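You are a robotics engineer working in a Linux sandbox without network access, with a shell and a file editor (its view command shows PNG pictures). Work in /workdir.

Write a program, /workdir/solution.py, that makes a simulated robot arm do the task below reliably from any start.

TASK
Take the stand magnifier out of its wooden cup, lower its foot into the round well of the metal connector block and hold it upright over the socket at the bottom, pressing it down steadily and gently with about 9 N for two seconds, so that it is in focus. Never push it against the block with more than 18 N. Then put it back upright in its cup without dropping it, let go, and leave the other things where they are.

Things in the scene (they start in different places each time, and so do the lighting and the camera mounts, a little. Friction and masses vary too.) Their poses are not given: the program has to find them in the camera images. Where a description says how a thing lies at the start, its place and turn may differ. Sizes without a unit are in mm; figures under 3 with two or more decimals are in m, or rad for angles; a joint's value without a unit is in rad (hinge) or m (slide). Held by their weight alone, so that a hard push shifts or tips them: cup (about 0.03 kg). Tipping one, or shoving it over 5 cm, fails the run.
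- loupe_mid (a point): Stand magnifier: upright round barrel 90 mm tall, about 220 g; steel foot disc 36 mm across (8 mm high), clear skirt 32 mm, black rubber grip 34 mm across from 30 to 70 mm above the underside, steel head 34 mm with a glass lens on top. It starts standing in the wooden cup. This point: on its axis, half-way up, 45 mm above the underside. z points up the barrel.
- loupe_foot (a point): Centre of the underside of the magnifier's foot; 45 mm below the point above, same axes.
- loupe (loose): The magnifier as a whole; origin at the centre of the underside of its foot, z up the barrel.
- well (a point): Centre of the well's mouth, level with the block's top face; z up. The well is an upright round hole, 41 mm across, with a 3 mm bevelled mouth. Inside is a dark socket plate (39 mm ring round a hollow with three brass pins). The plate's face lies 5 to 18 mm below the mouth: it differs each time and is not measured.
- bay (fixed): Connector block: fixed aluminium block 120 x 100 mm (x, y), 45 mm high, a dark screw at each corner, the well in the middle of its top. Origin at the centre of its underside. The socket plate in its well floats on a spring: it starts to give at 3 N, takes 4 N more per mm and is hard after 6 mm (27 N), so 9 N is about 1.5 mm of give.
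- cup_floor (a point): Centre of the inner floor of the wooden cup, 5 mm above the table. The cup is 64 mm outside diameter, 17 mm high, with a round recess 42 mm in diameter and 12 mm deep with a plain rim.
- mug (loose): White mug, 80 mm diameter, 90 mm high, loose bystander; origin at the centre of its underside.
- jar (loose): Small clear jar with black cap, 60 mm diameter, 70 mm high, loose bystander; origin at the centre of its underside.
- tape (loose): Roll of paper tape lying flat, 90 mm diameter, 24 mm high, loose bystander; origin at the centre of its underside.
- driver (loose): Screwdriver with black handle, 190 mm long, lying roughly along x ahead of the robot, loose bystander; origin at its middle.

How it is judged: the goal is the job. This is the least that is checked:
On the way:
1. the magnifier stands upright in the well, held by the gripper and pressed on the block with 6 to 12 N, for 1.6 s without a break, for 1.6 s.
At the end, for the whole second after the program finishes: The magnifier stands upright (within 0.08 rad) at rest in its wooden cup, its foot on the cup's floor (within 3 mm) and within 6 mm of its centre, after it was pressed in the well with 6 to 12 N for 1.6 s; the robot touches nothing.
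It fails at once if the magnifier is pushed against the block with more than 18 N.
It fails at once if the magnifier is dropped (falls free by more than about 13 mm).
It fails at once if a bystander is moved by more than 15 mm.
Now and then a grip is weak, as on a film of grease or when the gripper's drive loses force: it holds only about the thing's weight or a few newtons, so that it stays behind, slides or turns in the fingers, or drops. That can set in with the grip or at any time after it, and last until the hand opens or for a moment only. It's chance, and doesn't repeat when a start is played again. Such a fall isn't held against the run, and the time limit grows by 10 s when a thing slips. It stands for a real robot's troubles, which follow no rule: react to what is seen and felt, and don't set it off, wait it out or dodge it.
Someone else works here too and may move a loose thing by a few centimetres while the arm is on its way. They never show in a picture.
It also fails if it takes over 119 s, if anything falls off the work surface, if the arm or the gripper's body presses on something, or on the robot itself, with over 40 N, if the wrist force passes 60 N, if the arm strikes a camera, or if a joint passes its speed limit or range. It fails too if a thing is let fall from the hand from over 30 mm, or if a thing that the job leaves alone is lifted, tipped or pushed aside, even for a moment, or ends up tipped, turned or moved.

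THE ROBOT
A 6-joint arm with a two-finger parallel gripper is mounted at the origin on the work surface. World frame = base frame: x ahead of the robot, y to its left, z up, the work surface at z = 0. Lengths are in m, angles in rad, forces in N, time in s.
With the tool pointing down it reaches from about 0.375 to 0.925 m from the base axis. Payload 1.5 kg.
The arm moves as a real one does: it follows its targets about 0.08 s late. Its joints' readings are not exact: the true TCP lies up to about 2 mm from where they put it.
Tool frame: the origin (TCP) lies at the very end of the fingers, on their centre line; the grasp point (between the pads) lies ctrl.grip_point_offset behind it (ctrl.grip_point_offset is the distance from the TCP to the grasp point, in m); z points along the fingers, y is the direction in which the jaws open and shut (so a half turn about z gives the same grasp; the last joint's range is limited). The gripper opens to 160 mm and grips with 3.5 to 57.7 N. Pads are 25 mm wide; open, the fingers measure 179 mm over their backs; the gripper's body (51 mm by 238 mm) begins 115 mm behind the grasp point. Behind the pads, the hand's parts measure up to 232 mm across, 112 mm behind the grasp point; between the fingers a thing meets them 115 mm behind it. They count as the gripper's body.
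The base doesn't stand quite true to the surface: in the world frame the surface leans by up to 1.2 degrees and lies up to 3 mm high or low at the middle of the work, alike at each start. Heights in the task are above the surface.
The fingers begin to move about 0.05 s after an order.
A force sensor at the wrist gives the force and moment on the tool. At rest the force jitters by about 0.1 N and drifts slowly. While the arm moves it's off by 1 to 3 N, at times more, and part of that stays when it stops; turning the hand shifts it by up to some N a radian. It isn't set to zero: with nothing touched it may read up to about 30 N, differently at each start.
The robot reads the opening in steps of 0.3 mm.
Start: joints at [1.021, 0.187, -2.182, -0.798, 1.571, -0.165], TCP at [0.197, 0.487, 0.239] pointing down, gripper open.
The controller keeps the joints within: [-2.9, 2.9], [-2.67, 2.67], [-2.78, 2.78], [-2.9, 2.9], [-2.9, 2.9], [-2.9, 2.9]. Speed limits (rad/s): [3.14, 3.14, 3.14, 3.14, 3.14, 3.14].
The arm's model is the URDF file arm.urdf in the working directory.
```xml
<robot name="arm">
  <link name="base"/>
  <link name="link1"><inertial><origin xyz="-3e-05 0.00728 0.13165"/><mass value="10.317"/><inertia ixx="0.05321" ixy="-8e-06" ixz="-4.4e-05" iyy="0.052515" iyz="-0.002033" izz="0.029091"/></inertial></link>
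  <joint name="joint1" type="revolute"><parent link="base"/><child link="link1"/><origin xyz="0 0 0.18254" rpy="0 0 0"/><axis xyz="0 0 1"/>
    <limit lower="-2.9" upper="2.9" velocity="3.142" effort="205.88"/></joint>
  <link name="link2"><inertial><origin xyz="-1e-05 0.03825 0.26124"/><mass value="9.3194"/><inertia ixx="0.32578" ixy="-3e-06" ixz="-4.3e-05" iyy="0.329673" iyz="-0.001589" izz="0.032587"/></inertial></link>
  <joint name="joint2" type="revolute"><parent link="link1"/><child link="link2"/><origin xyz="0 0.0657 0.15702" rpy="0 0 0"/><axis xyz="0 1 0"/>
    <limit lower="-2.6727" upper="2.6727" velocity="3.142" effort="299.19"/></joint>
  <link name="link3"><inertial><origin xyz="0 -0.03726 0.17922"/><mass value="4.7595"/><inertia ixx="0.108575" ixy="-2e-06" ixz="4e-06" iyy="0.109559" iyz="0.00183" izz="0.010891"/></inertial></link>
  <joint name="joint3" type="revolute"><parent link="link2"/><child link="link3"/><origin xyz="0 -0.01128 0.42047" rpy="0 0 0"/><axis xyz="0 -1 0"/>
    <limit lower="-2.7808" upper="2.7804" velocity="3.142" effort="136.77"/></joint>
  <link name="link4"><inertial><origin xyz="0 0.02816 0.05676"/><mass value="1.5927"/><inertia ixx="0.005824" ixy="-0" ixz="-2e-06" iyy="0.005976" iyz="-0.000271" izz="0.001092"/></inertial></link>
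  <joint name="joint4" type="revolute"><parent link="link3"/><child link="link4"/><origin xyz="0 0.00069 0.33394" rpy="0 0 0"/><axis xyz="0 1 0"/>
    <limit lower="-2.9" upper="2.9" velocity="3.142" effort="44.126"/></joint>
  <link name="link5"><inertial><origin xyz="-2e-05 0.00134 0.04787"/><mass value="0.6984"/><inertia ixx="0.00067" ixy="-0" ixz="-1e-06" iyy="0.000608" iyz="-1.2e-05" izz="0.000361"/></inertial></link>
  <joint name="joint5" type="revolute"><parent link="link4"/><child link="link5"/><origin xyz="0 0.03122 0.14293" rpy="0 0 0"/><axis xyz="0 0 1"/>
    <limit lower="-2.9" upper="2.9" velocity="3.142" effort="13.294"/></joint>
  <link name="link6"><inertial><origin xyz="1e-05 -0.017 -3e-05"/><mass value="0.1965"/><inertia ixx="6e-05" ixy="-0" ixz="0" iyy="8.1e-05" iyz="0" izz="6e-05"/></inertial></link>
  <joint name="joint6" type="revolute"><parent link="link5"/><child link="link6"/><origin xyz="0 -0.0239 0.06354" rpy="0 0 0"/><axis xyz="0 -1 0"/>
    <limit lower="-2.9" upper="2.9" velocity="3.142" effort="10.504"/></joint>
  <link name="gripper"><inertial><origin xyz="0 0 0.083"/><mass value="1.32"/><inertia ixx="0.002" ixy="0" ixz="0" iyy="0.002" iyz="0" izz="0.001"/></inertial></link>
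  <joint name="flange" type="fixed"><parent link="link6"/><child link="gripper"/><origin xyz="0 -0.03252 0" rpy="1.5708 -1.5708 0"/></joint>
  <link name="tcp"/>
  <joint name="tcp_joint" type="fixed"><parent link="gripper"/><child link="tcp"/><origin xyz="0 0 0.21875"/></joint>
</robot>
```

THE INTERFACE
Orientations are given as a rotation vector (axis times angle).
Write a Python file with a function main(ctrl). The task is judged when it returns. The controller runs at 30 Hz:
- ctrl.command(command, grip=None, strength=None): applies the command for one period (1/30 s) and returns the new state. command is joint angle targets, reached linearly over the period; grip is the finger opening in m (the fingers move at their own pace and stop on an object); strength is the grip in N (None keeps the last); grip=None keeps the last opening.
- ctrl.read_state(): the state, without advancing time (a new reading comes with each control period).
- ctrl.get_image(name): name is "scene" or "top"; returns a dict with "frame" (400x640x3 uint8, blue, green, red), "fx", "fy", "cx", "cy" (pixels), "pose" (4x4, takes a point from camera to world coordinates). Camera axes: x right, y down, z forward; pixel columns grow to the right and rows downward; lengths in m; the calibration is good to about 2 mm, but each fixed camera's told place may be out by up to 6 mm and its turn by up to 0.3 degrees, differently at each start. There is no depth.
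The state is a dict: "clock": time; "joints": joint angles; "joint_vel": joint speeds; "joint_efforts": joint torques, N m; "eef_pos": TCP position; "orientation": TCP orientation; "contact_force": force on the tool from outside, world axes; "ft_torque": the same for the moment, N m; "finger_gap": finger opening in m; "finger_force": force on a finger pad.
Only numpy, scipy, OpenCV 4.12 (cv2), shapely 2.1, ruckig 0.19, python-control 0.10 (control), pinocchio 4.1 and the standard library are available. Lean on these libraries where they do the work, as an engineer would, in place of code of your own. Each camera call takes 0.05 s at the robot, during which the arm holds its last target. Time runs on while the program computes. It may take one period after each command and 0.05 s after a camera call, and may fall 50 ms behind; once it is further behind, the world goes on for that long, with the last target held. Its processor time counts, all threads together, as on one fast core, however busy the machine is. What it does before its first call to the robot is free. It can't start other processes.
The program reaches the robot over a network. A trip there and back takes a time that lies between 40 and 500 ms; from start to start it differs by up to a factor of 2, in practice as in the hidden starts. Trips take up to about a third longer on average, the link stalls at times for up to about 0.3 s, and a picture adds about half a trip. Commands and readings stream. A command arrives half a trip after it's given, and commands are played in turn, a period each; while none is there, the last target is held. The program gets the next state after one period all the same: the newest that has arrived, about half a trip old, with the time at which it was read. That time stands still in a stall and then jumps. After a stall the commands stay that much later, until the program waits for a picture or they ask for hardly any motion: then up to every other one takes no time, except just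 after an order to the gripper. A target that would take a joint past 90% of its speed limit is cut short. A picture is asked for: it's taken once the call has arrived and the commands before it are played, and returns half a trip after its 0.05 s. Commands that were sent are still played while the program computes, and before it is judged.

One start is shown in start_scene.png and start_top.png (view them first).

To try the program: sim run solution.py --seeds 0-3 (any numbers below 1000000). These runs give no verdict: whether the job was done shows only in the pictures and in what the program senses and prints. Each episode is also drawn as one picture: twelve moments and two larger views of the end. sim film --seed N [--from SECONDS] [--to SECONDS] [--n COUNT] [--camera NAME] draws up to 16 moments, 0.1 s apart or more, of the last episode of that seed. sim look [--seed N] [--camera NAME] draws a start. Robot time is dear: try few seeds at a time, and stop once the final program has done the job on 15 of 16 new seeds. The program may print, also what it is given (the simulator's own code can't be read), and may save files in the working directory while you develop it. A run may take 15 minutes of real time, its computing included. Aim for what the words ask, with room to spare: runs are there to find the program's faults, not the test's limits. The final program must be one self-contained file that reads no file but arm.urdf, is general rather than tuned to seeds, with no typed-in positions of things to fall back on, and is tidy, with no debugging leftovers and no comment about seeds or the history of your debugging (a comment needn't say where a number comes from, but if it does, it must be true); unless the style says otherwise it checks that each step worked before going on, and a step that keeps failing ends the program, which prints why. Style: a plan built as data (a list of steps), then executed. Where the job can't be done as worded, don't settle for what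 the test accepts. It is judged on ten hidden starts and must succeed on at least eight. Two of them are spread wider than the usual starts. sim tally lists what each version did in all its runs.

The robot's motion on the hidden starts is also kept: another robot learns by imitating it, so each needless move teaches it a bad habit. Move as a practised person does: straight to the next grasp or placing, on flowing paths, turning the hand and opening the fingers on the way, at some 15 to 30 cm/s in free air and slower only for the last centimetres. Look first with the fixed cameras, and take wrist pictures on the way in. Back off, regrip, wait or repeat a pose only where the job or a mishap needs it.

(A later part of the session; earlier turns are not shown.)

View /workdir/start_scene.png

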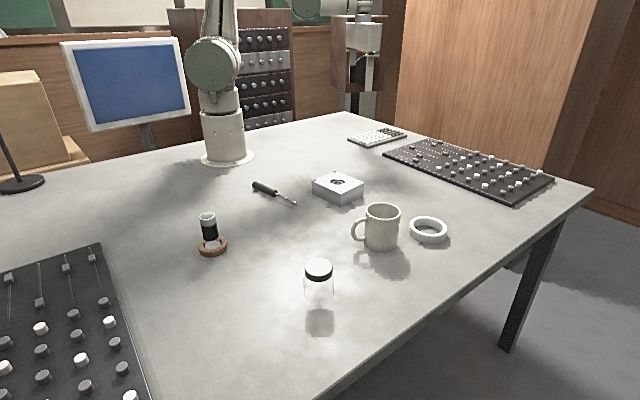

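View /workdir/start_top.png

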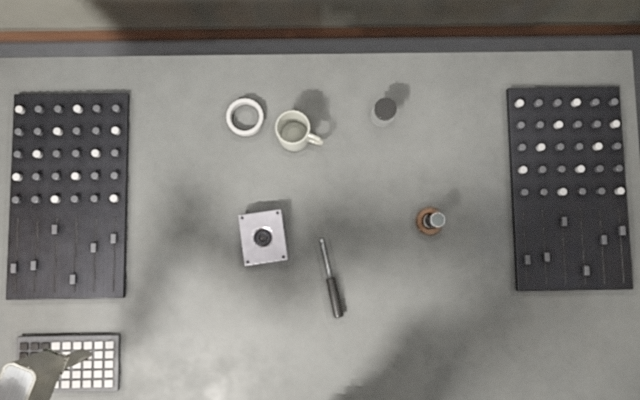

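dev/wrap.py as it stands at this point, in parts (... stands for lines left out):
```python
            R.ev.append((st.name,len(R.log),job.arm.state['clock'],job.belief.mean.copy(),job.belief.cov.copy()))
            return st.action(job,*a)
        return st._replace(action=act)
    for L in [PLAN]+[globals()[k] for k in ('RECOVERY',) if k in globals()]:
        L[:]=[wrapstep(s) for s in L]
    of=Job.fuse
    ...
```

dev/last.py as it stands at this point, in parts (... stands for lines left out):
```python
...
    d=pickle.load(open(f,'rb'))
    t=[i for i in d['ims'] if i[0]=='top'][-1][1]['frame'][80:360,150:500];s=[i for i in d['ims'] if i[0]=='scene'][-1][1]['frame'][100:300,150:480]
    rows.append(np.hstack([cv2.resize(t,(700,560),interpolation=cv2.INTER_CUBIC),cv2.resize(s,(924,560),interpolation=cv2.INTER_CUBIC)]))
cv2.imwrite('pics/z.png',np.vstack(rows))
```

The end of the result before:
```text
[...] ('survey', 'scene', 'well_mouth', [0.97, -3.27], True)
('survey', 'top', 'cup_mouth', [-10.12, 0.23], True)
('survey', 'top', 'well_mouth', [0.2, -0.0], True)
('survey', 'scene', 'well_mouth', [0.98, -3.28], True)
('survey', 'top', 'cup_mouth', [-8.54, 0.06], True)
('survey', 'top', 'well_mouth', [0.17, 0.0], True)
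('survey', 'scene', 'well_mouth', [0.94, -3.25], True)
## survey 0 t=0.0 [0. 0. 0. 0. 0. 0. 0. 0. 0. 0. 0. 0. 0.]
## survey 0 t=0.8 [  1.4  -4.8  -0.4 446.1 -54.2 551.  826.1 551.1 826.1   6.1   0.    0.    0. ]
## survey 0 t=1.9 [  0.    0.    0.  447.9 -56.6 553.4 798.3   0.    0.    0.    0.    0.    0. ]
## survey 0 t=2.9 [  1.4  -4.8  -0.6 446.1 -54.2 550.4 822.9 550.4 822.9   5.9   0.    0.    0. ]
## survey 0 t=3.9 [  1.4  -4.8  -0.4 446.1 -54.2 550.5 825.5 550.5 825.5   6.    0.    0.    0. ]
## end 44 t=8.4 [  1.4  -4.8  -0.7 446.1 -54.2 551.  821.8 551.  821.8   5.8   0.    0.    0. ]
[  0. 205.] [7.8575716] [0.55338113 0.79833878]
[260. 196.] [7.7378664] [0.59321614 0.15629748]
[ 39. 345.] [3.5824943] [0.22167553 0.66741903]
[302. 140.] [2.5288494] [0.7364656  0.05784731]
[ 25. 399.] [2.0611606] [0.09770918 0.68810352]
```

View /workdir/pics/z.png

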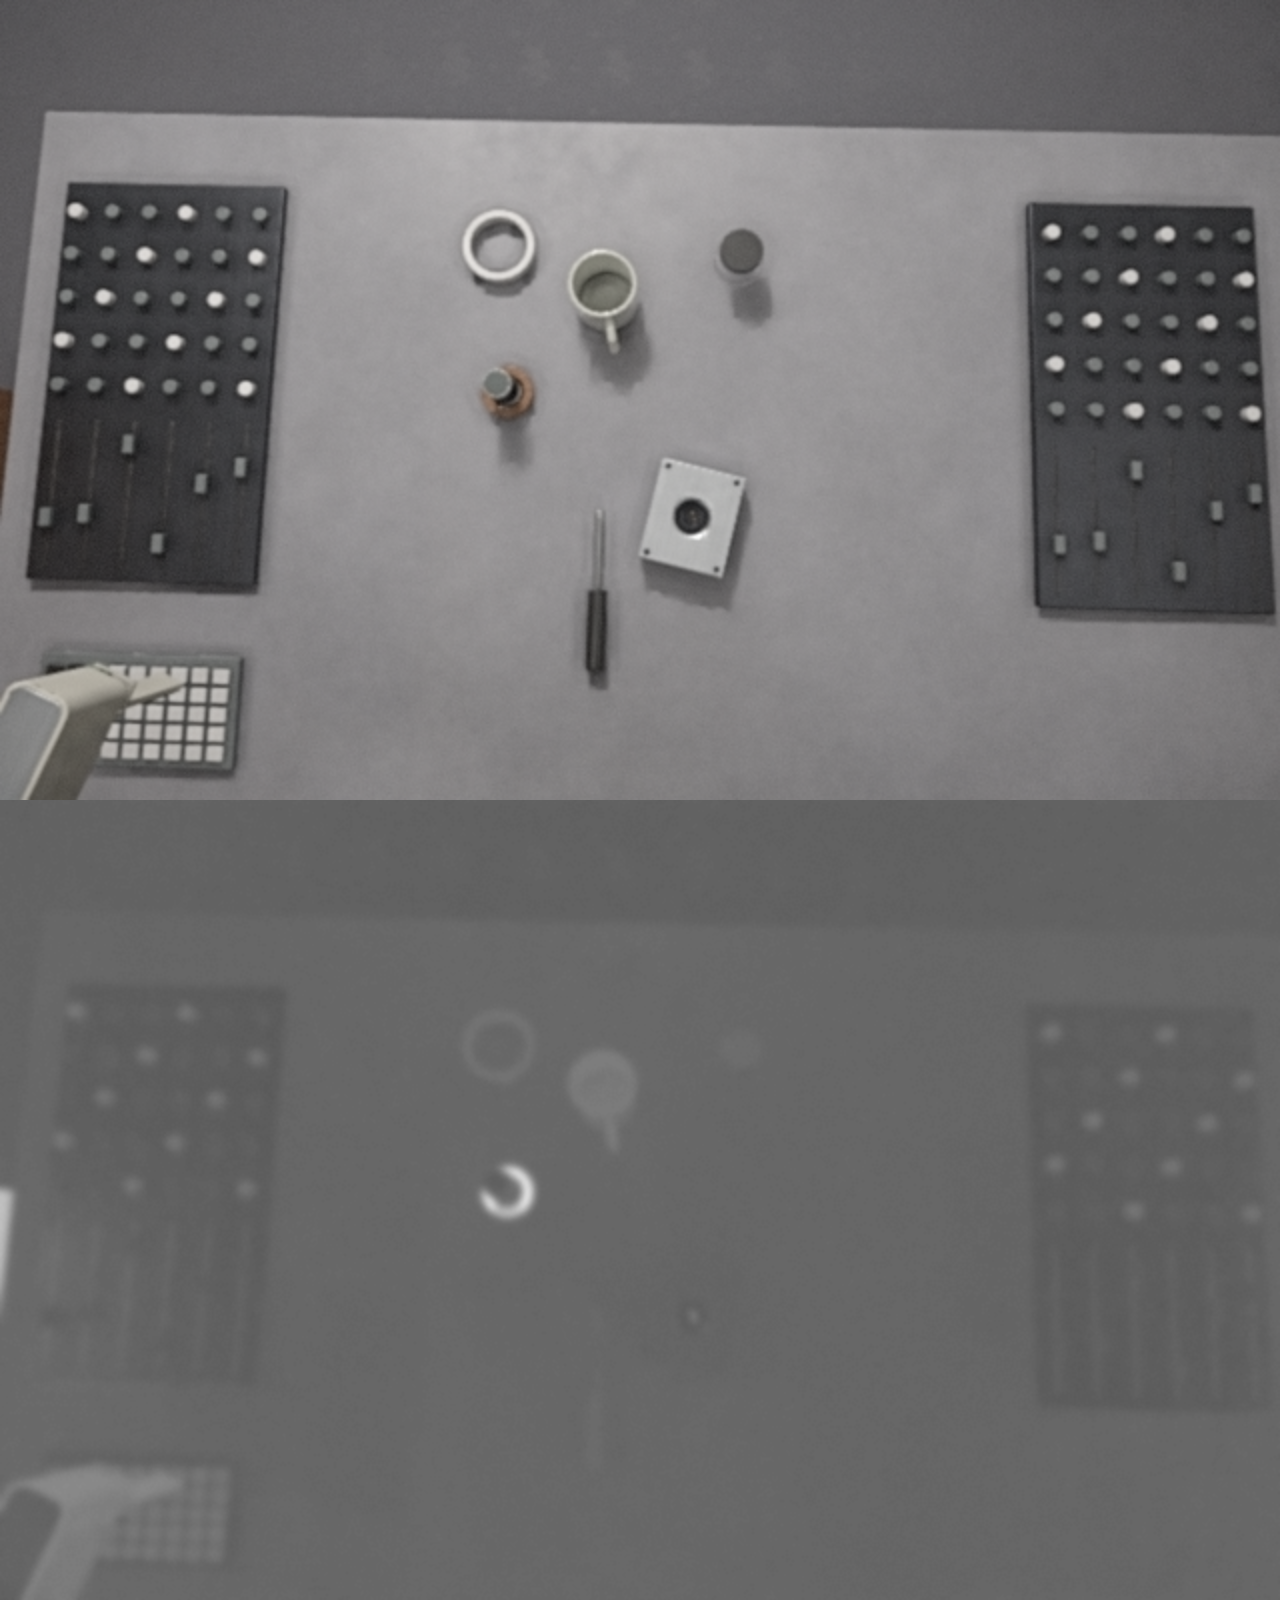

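```bash
cd /workdir; cat > dev/edit1.py <<'E'
s=open('solution.py').read()
def rep(a,b):
    global s
    assert s.count(a)==1,(s.count(a),a); s=s.replace(a,b)
def between(a,z,b):
    global s
    i=s.index(a); j=s.index(z,i) if z else len(s); s=s[:i]+b+s[j:]

rep('''estimate to the arm; the last millimetres are done by feel. The job is the list PLAN at the end.
''','''estimate to the arm; the last millimetres are done by feel. The plan is a list of steps (see
make_plan); each step checks its result, and after a mishap the plan is made anew from there.
''')
rep('from collections import deque, namedtuple','from collections import Counter, deque, namedtuple\nfrom itertools import product')
between('# How the job is done.','def unit(v)','''# How the job is done.
GRASP_HEIGHT = 48 * MM      # fingertips above the underside of the foot
HOVER_HEIGHT = 115 * MM     # likewise, with the open hand waiting above the magnifier
CARRY_HEIGHT = 105 * MM     # foot above the surface: clears the tallest bystander
LOOK_HEIGHT = 22 * MM       # foot above a mouth while it is sighted in the hand
OPENING, NARROW_OPENING, STRENGTH = 80 * MM, 54 * MM, 30.0
FAST, NEAR, SLOW, TURN_SPEED = 0.28, 0.12, 0.012, 1.2
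TOUCH_FORCE, PRESS_FORCE, PRESS_TIME = 1.8, 9.0, 2.0
PRESS_STIFFNESS = 2.8 / MM  # socket spring and arm in series
# A guarded move never commands further than this beyond the last reading, which bounds the
# force of a contact whatever the link's delay.
LEAD_HARD, LEAD_SPRING = 1.25 * MM, 2.6 * MM
MAX_TRIES = 5


class Mishap(Exception):
    """A step did not work. `situation` says how things stand now; None means there is no remedy."""

    def __init__(self, message, situation=None):
        super().__init__(message)
        self.situation = situation


''')
rep('''        self.orange = colour[..., 1] - colour[..., 2]
''','''        self.shade = np.log(self.grey + 20)
        self.orange = 1.5 * colour[..., 1] - 0.5 * colour[..., 2]
''')
between('    def bearing(self','    def edge(self','''    def bearing(self, point):
        """Angle of the horizontal direction from a point to the camera."""
        to_eye = self.pose[:3, 3] - point
        return np.arctan2(to_eye[1], to_eye[0])

''')
rep('''    def dark_spots(self, size):''','''    def band(self, b, foot, axis, start, end, sides_end=None):
        """The four edges (two arcs, two sides) of the barrel between two heights along its axis."""
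        side = unit(np.cross(axis, self.pose[:3, 3] - foot))
        front = np.cross(side, axis)
        arc = np.linspace(-0.9, 0.9, 10)[:, None]
        ring = np.cos(arc) * front + np.sin(arc) * side
        heights = np.linspace(start + 3 * MM, (sides_end or end) - 3 * MM, 10)[:, None]
        edges = []
        for sign, level in ((1, start), (-1, end)):
            edges.append(self.edge(b, foot + LOUPE_RADIUS * ring + level * axis, sign * np.cross(axis, ring)))
            edges.append(self.edge(b, foot + sign * LOUPE_RADIUS * side + heights * axis, sign * axis))
        return edges

    def darkened_since(self, earlier):
        """Pixels where something dark has turned up."""
        return peaks(cv2.GaussianBlur(earlier.shade - self.shade, (0, 0), 3), 0.3)

    def dark_spots(self, size):''')
between('def find_cup(','# ------------------------------------------------------------------ the arm','''def match_cup(view, b, xy, reach):
    """Shift in the picture of the cup's outline from a place, and the share of it that is seen."""
    base = on_surface(b, xy)
    angles = (np.arange(48) + 0.5) * np.pi / 24
    near_side = np.cos(angles) > CUP_RADIUS / np.linalg.norm((view.pose[:3, 3] - base)[:2])
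    angles = angles + view.bearing(base)
    points = base + CUP_RADIUS * heading(angles) + np.where(near_side, 0, CUP_HEIGHT)[:, None] * normal(b)
    uv, out = edge = view.edge(b, points, heading(angles + np.pi / 2))
    shifts = shift_grid(reach)
    contrast = edge_contrast(-view.orange, edge, shifts)
    rough = shifts[(np.sign(contrast) * np.sqrt(np.abs(contrast))).mean(1).argmax()]
    shift = refine_shift(-view.orange, edge, rough)
    return shift, np.mean(edge_contrast(-view.orange, (uv, 2.5 * out), shift[None]) > 9)


def find_cup(top, b):
    """Place of the cup: of the orange patches within reach, the one that best has its outline."""
    patches = cv2.GaussianBlur(top.orange, (0, 0), 7) - cv2.GaussianBlur(top.orange, (0, 0), 20)
    places = [xy for xy in (top.locate(b, uv, CUP_HEIGHT) for uv in peaks(patches, 2.5)) if in_reach(xy)]
    matches = [(xy, *match_cup(top, b, xy, 10)) for xy in places[:5]]
    xy, shift, seen = max(matches, key=lambda match: match[2], default=(None, None, 0))
    return top.locate(b, top.project(b, on_surface(b, xy)) + shift, 0) if seen > 0.5 else None


def rubber_score(view, edges, shifts):
    """For each shift, how well the picture is darker inside all four edges than outside."""
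    contrast = np.array([edge_contrast(view.shade, edge, shifts).mean(1) for edge in edges])
    return np.prod(np.clip(contrast, 0.02, None), 0) ** 0.25


def match_loupe(view, b, foot, axis, shifts, sides_end=None):
    """Shift in the picture of the magnifier's black rubber from a place; None if it is not there."""
    edges = view.band(b, foot, axis, RUBBER_FROM, RUBBER_TO, sides_end)
    score = rubber_score(view, edges, shifts)
    if score.max() < 0.27:
        return None
    return refine_shift(view.grey, [np.vstack(part) for part in zip(*edges)], shifts[score.argmax()])


def find_lying(views, earlier, b):
    """Foot and yaw (foot to head) of the magnifier if it lies on its side, else None.

    The black rubber gives its place and its line; the steel parts tell the head from the foot.
    """
    top, scene = views
    middle_height = (RUBBER_FROM + RUBBER_TO) / 2
    near, best, found = shift_grid(2), 0.0, None
    for uv, floor in product(top.darkened_since(earlier[0])[:4], (0.0, BLOCK_HEIGHT)):
        xy = top.locate(b, uv, floor + LOUPE_RADIUS)
        if not in_reach(xy) or (floor and np.linalg.norm(xy - b["well"]) > 80 * MM):
            continue
        middle = on_surface(b, xy, floor + LOUPE_RADIUS)
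        for yaw in np.arange(0, 2 * np.pi, np.pi / 36):
            axis = heading(yaw)
            foot = middle - middle_height * axis
            rubber, steel, shifts = [], [], []
            for view, before in zip(views, earlier):
                score = rubber_score(view, view.band(b, foot, axis, RUBBER_FROM, RUBBER_TO), near)
                rubber.append(score.max())
                shifts.append(near[score.argmax()])
                if score.max() < 0.2:
                    break
                edges = view.band(b, foot, axis, 0, 8 * MM) + view.band(b, foot, axis, RUBBER_TO, LOUPE_HEIGHT)[1:]
                change = view.shade - before.shade
                steel += [np.sqrt(np.abs(edge_contrast(change, edge, shifts[-1][None]))).mean() for edge in edges]
            else:
                score = np.sqrt(np.prod(rubber)) * np.mean(steel) ** 2
                if rubber[0] > 0.3 and score > best:
                    xy_seen = top.locate(b, top.project(b, middle) + shifts[0], floor + LOUPE_RADIUS)
                    best, found = score, (foot + np.append(xy_seen - xy, 0), yaw)
    return found


''')
rep('''        raise Mishap("the block is not to be seen")''','''        raise Mishap("the block is not to be seen", "unseen")''')
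between('    def path(self','    def glide(self','''    def path(self, legs):
        """One pose per period along straight legs (pose, speed), kept off the base."""
        poses, start = [], self.pose
        for goal, speed in legs:
            seconds = max(np.linalg.norm((goal - start)[:3]) / speed, np.abs(goal - start)[3:].max() / TURN_SPEED)
            leg = np.linspace(start, goal, int(np.ceil(seconds / PERIOD)) + 1)[1:]
            least = min(REACH_MIN + 0.02, np.hypot(*start[:2]), np.hypot(*goal[:2]))
            leg[:, :2] *= np.maximum(1, least / np.linalg.norm(leg[:, :2], axis=1))[:, None]
            poses.extend(leg)
            start = goal
        return poses

    def travel(self, poses):
        """Joint travel through the poses; infinite if the wrist would fold, flip or come low."""
        joints, total = self.joints, 0.0
        for pose in self.path([(pose, FAST) for pose in poses])[::3]:
            try:
                joints, before = self.solve(pose, joints), joints
            except Mishap:
                return np.inf
            step = np.abs(joints - before).max()
            wrist = self.data.oMi[4].translation
            if (step > 0.25 or abs(joints[3]) > 2.2 or np.sin(joints[4]) < 0.4
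                    or wrist[2] < 0.17 or np.hypot(*wrist[:2]) < 0.2):
                return np.inf
            total += step
        return total

''')
between('# ------------------------------------------------------------------ the job',None,'''# ------------------------------------------------------------------ the job

class Job:
    """What is known of the scene, and the actions from which the plan is made."""

    def __init__(self, ctrl):
        self.arm = Arm(ctrl)
        self.belief = Belief()
        self.situation = "unseen"
        self.pressed = False
        self.seat = cup_mouth   # the mouth in which the magnifier last stood, if any
        self.first_views = self.home = None
        self.yaw = None         # the hand's yaw: jaws square to the scene camera's line of sight
        self.zero = None        # force and moment read with the magnifier hanging free
        self.touch_level = None
        self.lying_yaw = self.upright_angles = None

    # ---- seeing

    def fuse(self, view, point, shift, sigma, gate=np.inf):
        """Fuse the sighting of a modelled point, `shift` pixels from where it is believed."""
        def pixel(b):
            return view.project(b, point(b))
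        return self.belief.observe(pixel, pixel(self.belief.now) + shift, sigma, gate)

    def held_foot(self, b):
        return self.arm.pose[:3] + tool_turn(self.arm.pose) @ b["held"]

    def sight_cup(self, view):
        """Update the cup's place, allowing that it has been moved. False if it is hidden."""
        b = self.belief.now
        shift, seen = match_cup(view, b, b["cup"], 28)
        if seen < 0.45:
            return False
        sigma = 0.25 if view.name == "top" else [0.3, 0.6]
        if not self.fuse(view, cup_mouth, shift, sigma, gate=3.5):
            self.belief.loosen("cup", 30 * MM)
            self.fuse(view, cup_mouth, shift, sigma)
            print(f"the cup has moved by {np.linalg.norm(self.belief.now['cup'] - b['cup']) / MM:.0f} mm")
        return True

    def sight_standing(self, scene, reach, gate=3.5):
        """Update the standing magnifier's place. False unless it is seen where it is believed."""
        b = self.belief.now
        shift = match_loupe(scene, b, b["foot"], normal(b), shift_grid(reach))
        return shift is not None and self.fuse(scene, lambda b: b["foot"] + 50 * MM * normal(b), shift, 0.25, gate)

    def suppose_standing(self, seat):
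        """Take it that the magnifier stands in the cup or in the well."""
        self.seat = seat
        if seat is cup_mouth:
            self.belief.assign("foot", cup_floor, [1.5 * MM, 1.5 * MM, 0.1 * MM])
        else:
            self.belief.assign("foot", lambda b: well_mouth(b) - 11.5 * MM * UP, [1.5 * MM, 1.5 * MM, 4 * MM])

    def sight_held(self, scene):
        """Update the magnifier's place in the hand, allowing that it has slid."""
        def middle(b):
            return self.held_foot(b) + 45 * MM * normal(b)
        self.check_hand()
        b = self.belief.now
        foot = self.held_foot(b)
        slides = scene.project(b, foot + np.arange(-42, 21, 4)[:, None] * MM * UP) - scene.project(b, foot)
        shifts = np.unique(np.round(slides[:, None] + shift_grid(5)).reshape(-1, 2), axis=0)
        shift = match_loupe(scene, b, foot, normal(b), shifts, np.clip(b["held"][2] - 4 * MM, 40 * MM, RUBBER_TO))
        if shift is None:
            print("the magnifier is felt in the hand but not seen: going on by feel")
        elif not self.fuse(scene, middle, shift, 0.25, gate=3.5):
            self.belief.loosen("held", [MM, 0.5 * MM, 30 * MM])
            self.fuse(scene, middle, shift, 0.25)
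            print(f"the magnifier has slid by {(self.belief.now['held'] - b['held'])[2] / MM:.0f} mm")

    # ---- feeling

    def empty_handed(self):
        return self.arm.state["finger_gap"] < 28 * MM

    def check_hand(self):
        if self.empty_handed():
            raise Mishap("the magnifier slipped out of the hand", "lost")

    def grip_weak(self):
        return all(r["finger_force"] < 0.7 * STRENGTH for r in self.arm.latest(2))

    def tare(self):
        self.arm.catch_up()
        self.zero = self.arm.mean("contact_force"), self.arm.mean("ft_torque")

    def force(self):
        return self.arm.mean("contact_force") - self.zero[0]

    def touching(self):
        self.check_hand()
        return all(r["contact_force"][2] - self.zero[0][2] > TOUCH_FORCE for r in self.arm.latest(2))

    def depth_below(self, point):
        """How far the foot is below a point, by the arm's readings."""
        b = self.belief.now
        return point(b)[2] - self.held_foot(b)[2] - self.arm.state["eef_pos"][2] + self.arm.pose[2]

    # ---- moving

    def hand_at(self, point):
        return np.append(point, [self.yaw, 0, 0])

    def foot_at(self, point, angles=None):
        """The hand's pose that puts the held magnifier's foot at a point."""
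        pose = self.hand_at(point) if angles is None else np.append(point, angles)
        pose[:3] -= tool_turn(pose) @ self.belief.now["held"]
        return pose

    def carry(self, *legs):
        self.arm.glide(*legs, stop=self.empty_handed)
        self.check_hand()

    def close_hand(self):
        arm = self.arm
        arm.move_fingers(min(arm.grip, 52 * MM), 0.2)
        arm.move_fingers(32 * MM, 0.05)
        arm.grip = 0.0
        arm.hold(arm.lag + 1.0, until=lambda: not self.grip_weak() or self.empty_handed())
        if not 31 * MM < arm.state["finger_gap"] < 37 * MM:
            raise Mishap(f"the fingers shut to {arm.state['finger_gap'] / MM:.0f} mm, not on the barrel", "lost")

    def ease_off(self):
        """Take back the little that was commanded beyond a contact."""
        self.arm.nudge(max(self.arm.state["eef_pos"][2] - 0.2 * MM - self.arm.pose[2], 0) * UP)

    def lower_onto(self, point):
        """Lower the foot onto a place whose height is known; by feel for the last millimetres."""
        goal = self.foot_at(point, self.arm.pose[3:])
        goal[:2] = self.arm.pose[:2]
        above = [goal + np.append(height * UP, np.zeros(3)) for height in (8 * MM, 4 * MM)]
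        self.carry(*[(pose, speed) for pose, speed in zip(above, (NEAR, SLOW)) if pose[2] < self.arm.pose[2]])
        self.tare()
        if self.arm.feel_down(goal[2] - 5 * MM, LEAD_HARD, self.touching):
            self.ease_off()

    # ---- steps of the job

    def survey(self):
        """Find the block, the cup and the magnifier in both cameras."""
        top, scene = self.first_views = self.arm.look("top"), self.arm.look("scene")
        self.arm.start_from_rest()
        self.home = self.arm.pose.copy()
        belief = self.belief = Belief()
        (well, block_yaw), cup = find_block(top, belief.now), find_cup(top, belief.now)
        if cup is None:
            raise Mishap("the cup is not to be seen", "unseen")
        belief.assign("well", lambda b: well, 30 * MM)
        belief.assign("cup", lambda b: cup, 30 * MM)
        self.sight_cup(top)
        for view, reach, sigma in ((top, 2, 0.25), (scene, 9, 0.45)):
            shift, count = match_screws(view, belief.now, block_yaw, reach)
            if count >= 2:
                self.fuse(view, well_mouth, shift, sigma / np.sqrt(count - 1), gate=4.0)
        belief.assign("foot", cup_floor, [0.7 * MM, 0.7 * MM, 0.1 * MM])
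        if not self.sight_standing(scene, 9, gate=5.0):
            raise Mishap("the magnifier is not to be seen in its cup", "unseen")
        b = belief.now
        sight_line = scene.bearing(0.7 * well_mouth(b) + 0.3 * cup_mouth(b))
        # Of the two equal grasps, take the one that needs the last joint turned least.
        untwisted = self.home[3] - np.arctan2(self.home[1], self.home[0])
        self.yaw = sight_line + np.pi * np.round((untwisted - sight_line) / np.pi)

    def reach(self):
        """Bring the open hand over the magnifier and check whether it has been moved meanwhile."""
        arm, belief = self.arm, self.belief
        before = belief.now["foot"]
        arm.grip = OPENING
        arm.glide((self.hand_at(before + HOVER_HEIGHT * UP), FAST))
        scene = arm.look("scene")
        if not self.sight_standing(scene, 3):
            belief.loosen("foot", [30 * MM, 30 * MM, 0.3 * MM])
            if not self.sight_standing(scene, 28):
                raise Mishap("the magnifier is not where it was", "lost")
            print(f"the magnifier has been moved by {np.linalg.norm(belief.now['foot'] - before) / MM:.0f} mm")
            if self.seat is cup_mouth:
                belief.assign("cup", lambda b: b["foot"][:2], 1.5 * MM)
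                self.sight_cup(scene)
            arm.glide((self.hand_at(belief.now["foot"] + (HOVER_HEIGHT - 10 * MM) * UP), NEAR))

    def grasp(self):
        arm, belief = self.arm, self.belief
        arm.glide((self.hand_at(belief.now["foot"] + GRASP_HEIGHT * normal(belief.now)), NEAR))
        self.close_hand()
        # The jaws centre the barrel between them; along the pads it stays where it stood.
        turn = tool_turn(arm.pose)
        belief.assign("held", lambda b: turn.T @ (b["foot"] - arm.pose[:3]) * [1, 0, 1], [0.5 * MM, 0.6 * MM, 0.3 * MM])
        belief.assign("foot", self.held_foot, 0.1 * MM)
        if self.seat is cup_mouth:
            belief.loosen("cup", 1.5 * MM)

    def carry_over(self, mouth):
        """Lift the magnifier and carry it over a mouth, unless the grip gives way as it lifts."""
        arm, b = self.arm, self.belief.now
        here, there, start = self.held_foot(b), mouth(b), arm.pose.copy()
        self.belief.assign("foot", self.held_foot, 0.1 * MM)

        def gives_way():
            return self.empty_handed() or (self.grip_weak() and arm.pose[2] - start[2] < 20 * MM)

        finished = arm.glide((arm.moved(22 * MM * UP), NEAR),
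                             (self.foot_at(on_surface(b, here, CARRY_HEIGHT)), FAST),
                             (self.foot_at(on_surface(b, there, CARRY_HEIGHT)), FAST),
                             (self.foot_at(there + LOOK_HEIGHT * UP), 1.5 * NEAR), stop=gives_way)
        self.check_hand()
        if not finished:
            raise Mishap("the grip has gone weak", "weak grip")
        self.belief.loosen("held", 0.6 * MM)    # the arm's error differs from place to place

    def line_up(self, mouth):
        """Sight the magnifier, bring its foot to just above the mouth and zero the force there."""
        self.arm.hold(0.1)
        scene = self.arm.look("scene")
        self.sight_held(scene)
        if mouth is cup_mouth:
            self.sight_cup(scene)
        point = mouth(self.belief.now)
        legs = [(self.foot_at(point + 7 * MM * UP), NEAR), (self.foot_at(point + 3 * MM * UP), SLOW)]
        if np.linalg.norm((legs[0][0] - self.arm.pose)[:2]) > 8 * MM:
            legs.insert(0, (self.foot_at(point + LOOK_HEIGHT * UP), NEAR))
        if self.depth_below(mouth) < -3 * MM:
            self.carry(*legs)
        self.tare()

    def insert(self):
        """Lower the foot into the well until it touches."""
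        arm, level = self.arm, self.foot_at(well_mouth(self.belief.now))[2]
        self.seat = well_mouth
        if not (arm.feel_down(level - BEVEL - MM, LEAD_HARD, self.touching)
                or arm.feel_down(level - PLATE_DEEPEST - 8 * MM, LEAD_SPRING, self.touching)):
            raise Mishap("no socket was felt: the magnifier must have slid", "lost")
        self.touch_level = arm.state["eef_pos"][2]
        arm.settle()

    def check_in_well(self, force, give):
        """Under load, tell the sprung socket from the rim by its depth, its give and the side force."""
        def doubtful():
            depth = self.depth_below(well_mouth)
            sprung = give > 0.5 * MM and np.linalg.norm(force[:2]) < 0.45 * force[2]
            return depth < (BEVEL + MM if sprung else BEVEL + 4 * MM)
        if doubtful():
            self.sight_held(self.arm.look("scene"))
            if doubtful():
                raise Mishap("the foot bears on the well's rim", "on the rim")

    def press(self):
        """Bring the force to its mark and keep it there; meanwhile see where the cup stands."""
        arm, since, cup_sighted = self.arm, None, False
        for _ in range(14):
            self.check_hand()
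            force, give = self.force(), self.touch_level - arm.state["eef_pos"][2]
            error = PRESS_FORCE - force[2]
            if error > 1 and (give > 4 * MM or self.grip_weak()):
                self.belief.assign("held", lambda b: b["held"] - max(give - MM, 0) * UP, 0.5 * MM)
                raise Mishap("the magnifier slides in the fingers", "sliding")
            if abs(error) > 1.5:
                since = None
            elif since is None:
                since = arm.state["clock"]
            if force[2] > 6.5:
                self.check_in_well(force, give)
            if since is not None and arm.state["clock"] - since >= PRESS_TIME:
                print(f"pressed with {force[2]:.1f} N, {self.depth_below(well_mouth) / MM:.1f} mm down the well")
                self.pressed = True
                return
            if abs(error) > 0.7:
                arm.nudge(-UP * np.clip(error / PRESS_STIFFNESS, -2 * MM, (1.2 if give > 0.5 * MM else 0.5) * MM))
            if since is not None and not cup_sighted:
                cup_sighted = True
                self.sight_cup(arm.look("top"))
            arm.settle()
        raise Mishap("the force does not settle", "sliding")

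    def set_down(self):
        """Lower the foot onto the cup's floor."""
        arm, level = self.arm, self.foot_at(cup_floor(self.belief.now))[2]
        self.seat = cup_mouth
        touched = (arm.feel_down(level + 2.5 * MM, LEAD_SPRING, self.touching)
                   or arm.feel_down(level - 7 * MM, LEAD_HARD, self.touching))
        if touched and self.depth_below(cup_floor) < -5 * MM:
            arm.settle()
            scene = arm.look("scene")
            self.sight_held(scene)
            if self.depth_below(cup_floor) < -5 * MM:
                raise Mishap("the foot bears on the cup's rim", "on the rim")
        if not touched:
            self.belief.assign("held", lambda b: b["held"] - 7 * MM * UP, MM)
        self.ease_off()

    def let_go(self):
        self.belief.assign("foot", self.held_foot, MM)
        self.arm.grip = 34 * MM
        self.arm.move_fingers(NARROW_OPENING, 0.08)

    def withdraw(self):
        """Draw the open hand up, clear of the magnifier."""
        arm = self.arm
        arm.glide((arm.moved((self.belief.now["foot"][2] + HOVER_HEIGHT + 10 * MM - arm.pose[2]) * UP), 1.5 * NEAR))

    def confirm(self):
        """Check that the magnifier stands in its cup."""
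        scene = self.arm.look("scene")
        self.sight_cup(scene)
        self.suppose_standing(cup_mouth)
        if not self.sight_standing(scene, 4):
            raise Mishap("the magnifier is not standing in its cup", "lost")
        self.situation = "done"

    # ---- steps that put a mishap right

    def step_off_rim(self):
        """Lift the foot off a rim and move it away from the side that bears, told by the moment."""
        arm = self.arm
        lever = self.held_foot(self.belief.now) - arm.pose[:3] - FLANGE_TO_TCP * UP
        side = unit(np.cross(UP, arm.mean("ft_torque") - self.zero[1] - np.cross(lever, self.force())))
        self.belief.assign("held", lambda b: b["held"] + tool_turn(arm.pose).T @ side * 3 * MM, MM)
        arm.nudge((arm.state["eef_pos"][2] + 2 * MM - arm.pose[2]) * UP)
        arm.nudge((self.foot_at(self.seat(self.belief.now)) - arm.pose)[:3] * [1, 1, 0])
        arm.settle()
        self.tare()

    def put_back(self):
        """Lower the weakly held magnifier back to where it stood."""
        self.sight_held(self.arm.look("scene"))
        if self.depth_below(lambda b: b["foot"]) < -2 * MM:
            self.lower_onto(self.belief.now["foot"])

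    def unload(self):
        """Raise the foot just off the socket and zero the force there."""
        self.arm.nudge(3 * MM * UP)
        self.arm.settle()
        self.tare()

    def search(self):
        """Find the lost magnifier: first where it last stood, else with the arm out of the way."""
        arm, belief = self.arm, self.belief
        arm.grip = OPENING
        arm.hold(0.3)
        arm.glide((arm.moved(max(BLOCK_HEIGHT + HOVER_HEIGHT - arm.pose[2], 0) * UP), NEAR))
        if self.seat and self.stands_in(self.seat, arm.look("scene")):
            return
        arm.glide((np.append(self.home[:3], [arm.pose[3] + 0.6, 0, 0]), FAST))
        top, scene = views = arm.look("top"), arm.look("scene")
        cup = find_cup(top, belief.now)
        if cup is not None:
            belief.assign("cup", lambda b: cup, 30 * MM)
            self.sight_cup(top)
        if self.stands_in(cup_mouth, scene) or self.stands_in(well_mouth, scene):
            return
        self.seat, b = None, belief.now
        lying = find_lying(views, self.first_views, b)
        if lying:
            belief.assign("foot", lambda b: lying[0], MM)
            self.lying_yaw, self.situation = lying[1], "lying"
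            return
        for uv in scene.darkened_since(self.first_views[1])[:4]:
            on_block = np.linalg.norm(scene.locate(b, uv, BLOCK_HEIGHT + 55 * MM) - b["well"]) < 60 * MM
            floor = BLOCK_HEIGHT if on_block else 0.0
            xy = scene.locate(b, uv, floor + 55 * MM)
            belief.assign("foot", lambda b: on_surface(b, xy, floor), [30 * MM, 30 * MM, 0.3 * MM])
            if in_reach(xy, 0) and self.sight_standing(scene, 8):
                self.situation = "standing"
                return
        raise Mishap("the magnifier is nowhere to be seen", "lost")

    def stands_in(self, seat, scene):
        self.suppose_standing(seat)
        if not self.sight_standing(scene, 5):
            return False
        self.situation = "done" if self.pressed and seat is cup_mouth else "standing"
        return True

    def pick_lying(self):
        """Grip the lying magnifier aslant, so that a quarter turn of the hand stands it up."""
        arm, foot, axis = self.arm, self.belief.now["foot"], heading(self.lying_yaw)
        hold = foot + 52 * MM * axis + 3 * MM * UP
        options = []
        for half_turns, slant, swing in product(range(-3, 3), (0.6, 0.8), (0, 0.8, -0.8, 1.6, -1.6, 2.4, -2.4)):
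            yaw, sign = self.lying_yaw + half_turns * np.pi, (-1) ** half_turns
            if abs(yaw - self.yaw) < 3.3:
                low = np.append(hold, [yaw, sign * slant, 0])
                low[:3] += tool_turn(low)[:, 2] * 5 * MM
                high = low + np.append(0.12 * UP, np.zeros(3))
                angles = np.array([yaw + swing, sign * (slant - np.pi / 2), 0])
                options.append((abs(swing) + slant + 0.2 * abs(yaw - self.yaw), high, low, angles))
        for _, high, low, angles in sorted(options, key=lambda option: option[0]):
            turned, stood = (np.append(hold + height * UP, angles) for height in (0.12, 0.03))
            if np.isfinite(arm.travel([high, low, high, turned, stood, turned, self.hand_at(high[:3])])):
                break
        else:
            raise Mishap("the magnifier lies where the arm cannot stand it up")
        arm.grip, self.upright_angles = NARROW_OPENING, angles
        arm.glide((high, FAST), (low + np.append(10 * MM * UP, np.zeros(3)), NEAR), (low, 3 * SLOW))
        self.close_hand()
        self.belief.assign("held", lambda b: tool_turn(low).T @ (b["foot"] - low[:3]) * [1, 0, 1], MM)

    def stand_up(self):
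        """Turn the magnifier upright in the air and stand it where its middle lay."""
        arm = self.arm
        place = self.belief.now["foot"] + 45 * MM * heading(self.lying_yaw) - LOUPE_RADIUS * UP
        raised = arm.moved(0.11 * UP)
        self.carry((raised, NEAR), (np.append(raised[:3], self.upright_angles), FAST),
                   (self.foot_at(place + 50 * MM * UP, self.upright_angles), NEAR))
        self.lower_onto(place - 4 * MM * UP + 8 * MM * UP)


# ------------------------------------------------------------------ the plan

Step = namedtuple("Step", "name action arguments", defaults=[()])

SURVEY = [Step("survey", Job.survey)]
FETCH = [Step("reach", Job.reach), Step("grasp", Job.grasp)]
TO_WELL = [Step("carry to the well", Job.carry_over, [well_mouth]), Step("line up with the well", Job.line_up, [well_mouth])]
FOCUS = [Step("insert", Job.insert), Step("press", Job.press)]
TO_CUP = [Step("carry to the cup", Job.carry_over, [cup_mouth]), Step("line up with the cup", Job.line_up, [cup_mouth])]
RELEASE = [Step("let go", Job.let_go), Step("withdraw", Job.withdraw)]
STOW = [Step("set down", Job.set_down)] + RELEASE + [Step("confirm", Job.confirm)]

SEARCH = [Step("search", Job.search)]
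STAND_UP = [Step("pick up from lying", Job.pick_lying), Step("stand up", Job.stand_up)] + RELEASE
PUT_BACK = [Step("put back", Job.put_back)]
REGRIP = [Step("let go", Job.let_go), Step("grasp", Job.grasp)]
UNLOAD = [Step("unload", Job.unload)]
STEP_OFF = [Step("step off the rim", Job.step_off_rim)]


def make_plan(job):
    """The steps that lead on from the present situation."""
    if job.pressed:
        bring, finish = TO_CUP, STOW
    else:
        bring, finish = UNLOAD if job.seat is well_mouth else TO_WELL, FOCUS + TO_CUP + STOW
    return {
        "unseen": SURVEY + FETCH + bring + finish,
        "lost": SEARCH,
        "standing": FETCH + bring + finish,
        "lying": STAND_UP + FETCH + bring + finish,
        "weak grip": PUT_BACK + REGRIP + bring + finish,
        "sliding": REGRIP + bring + finish,
        "on the rim": STEP_OFF + finish,
    }[job.situation]


def main(ctrl):
    job, failures = Job(ctrl), Counter()
    while job.situation != "done":
        for step in make_plan(job):
            try:
                step.action(job, *step.arguments)
            except Mishap as mishap:
                print(f"{step.name}: {mishap}")
                failures[step.name] += 1
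                if mishap.situation is None or failures[step.name] >= MAX_TRIES:
                    print(f"giving up: '{step.name}' does not work")
                    return
                job.situation = mishap.situation
                break
    print("done: the magnifier was pressed in the well and stands in its cup again")
''')
rep('''    def mean(self, key):''','''    def latest(self, count):
        return list(self.readings)[-count:]

    def mean(self, key):''')
rep('''        self.lower_onto(place - 4 * MM * UP + 8 * MM * UP)''','''        self.lower_onto(place, doubt=8 * MM)''')
rep('''    def lower_onto(self, point):
        """Lower the foot onto a place whose height is known; by feel for the last millimetres."""''','''    def lower_onto(self, point, doubt):
        """Lower the foot onto a place whose height is known to within `doubt`; that part by feel."""''')
rep("for height in (8 * MM, 4 * MM)]","for height in (doubt + 4 * MM, doubt)]")
rep("goal[2] - 5 * MM, LEAD_HARD","goal[2] - doubt, LEAD_HARD")
rep('''self.lower_onto(self.belief.now["foot"])''','''self.lower_onto(self.belief.now["foot"], doubt=4 * MM)''')
open('solution.py','w').write(s)
w=open('dev/wrap.py').read()
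w=w.replace("for L in [PLAN]+[globals()[k] for k in ('RECOVERY',) if k in globals()]:","for L in [v for v in globals().values() if isinstance(v,list) and v and isinstance(v[0],Step)]:")
open('dev/wrap.py','w').write(w)
E
python dev/edit1.py; python dev/off.py | grep top; cat > dev/offl.py <<'E'
import sys,pickle,time;sys.path.insert(0,'.')
from solution import *
np.set_printoptions(precision=3,suppress=True,linewidth=200)
rows=[]
for f in sys.argv[1:]:
    d=pickle.load(open(f,'rb'));I=d['ims']
    first=View('top',I[0][1]),View('scene',I[1][1])
    for k in (-4,-2):
        if I[k][0]!='top':continue
        v=View('top',I[k][1]),View('scene',I[k+1][1]);b=I[k][3]
        t=time.time();r=find_lying(v,first,b);print(f,k,r,time.time()-t)
    if r:
        o=[]
        for j in(0,1):
            c=v[j].project(b,r[0]+.045*heading(r[1])).astype(int)-30;im=cv2.resize(I[-2+j][1]['frame'][c[1]:c[1]+60,c[0]:c[0]+60],None,fx=8,fy=8,interpolation=cv2.INTER_CUBIC)
            for a,z,col in((0,.008,(0,0,255)),(.03,.07,(0,255,0)),(.07,.09,(255,0,0))):
                for uv,_ in v[j].band(b,r[0],heading(r[1]),a,z):
                    for p in uv: cv2.circle(im,tuple(((p-c+.5)*8).astype(int)),1,col,-1)
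            o.append(im)
        rows.append(np.vstack(o))
cv2.imwrite('pics/z.png',np.hstack(rows))
E
python dev/offl.py data/r_217314637.pkl data/r_217313820.pkl data/r_217314082.pkl
```

View /workdir/pics/z.png

```text
0.12 {'top': array([ 0.67, -2.63,  1.38, -2.06, -0.62, -0.32]), 'scene': array([-0.71,  2.73,  0.28,  1.03,  0.28, -0.84]), 'surface': array([-0.74, -0.78, -4.47]), 'well': array([ 388.93, -196.71]), 'cup': array([594.7 , 285.74]), 'foot': array([594.83, 285.85,   2.96]), 'held': array([0., 0., 0.])} -0.5106275171631294
0.10 {'top': array([-0.82,  1.68, -1.4 ,  1.24,  0.73,  1.39]), 'scene': array([ 0.85, -1.74,  0.75, -0.19,  0.2 , -0.79]), 'surface': array([ 0.29,  2.85, -0.17]), 'well': array([ 531.38, -151.18]), 'cup': array([400.09, 193.47]), 'foot': array([399.87, 193.17,   4.83]), 'held': array([0., 0., 0.])} -0.5148951648080213
0.09 {'top': array([-2.49, -0.1 , -0.25, -0.1 ,  2.04,  0.04]), 'scene': array([ 2.6 ,  0.13, -3.23, -0.95, -2.11, -0.85]), 'surface': array([1.55, 4.31, 0.46]), 'well': array([644.45, 270.16]), 'cup': array([ 579.75, -186.34]), 'foot': array([ 579.64, -186.35,    6.6 ]), 'held': array([0., 0., 0.])} -0.8003740255750733
0.09 {'top': array([-1.78,  0.86, -1.22,  0.72,  1.45,  1.43]), 'scene': array([ 1.85, -0.9 , -0.6 , -0.41, -0.86, -1.52]), 'surface': array([ 0.81, -1.74, -1.12]), 'well': array([502.48, 193.82]), 'cup': array([ 630.92, -129.86]), 'foot': array([ 631.08, -129.53,    5.83]), 'held': array([0., 0., 0.])} -0.6763864379394364
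data/r_217314637.pkl -4 (array([ 0.506, -0.052,  0.018]), np.float64(1.9198621771937625)) 0.2580091953277588
data/r_217314637.pkl -2 (array([ 0.506, -0.052,  0.018]), np.float64(1.9198621771937625)) 0.12096524238586426
data/r_217313820.pkl -4 (array([0.429, 0.038, 0.018]), np.float64(1.5707963267948966)) 0.2883572578430176
data/r_217313820.pkl -2 (array([0.432, 0.038, 0.018]), np.float64(1.5707963267948966)) 0.2614617347717285
data/r_217314082.pkl -4 None 0.17097949981689453
data/r_217314082.pkl -2 (array([0.674, 0.328, 0.018]), np.float64(4.4505895925855405)) 0.1678142547607422
```

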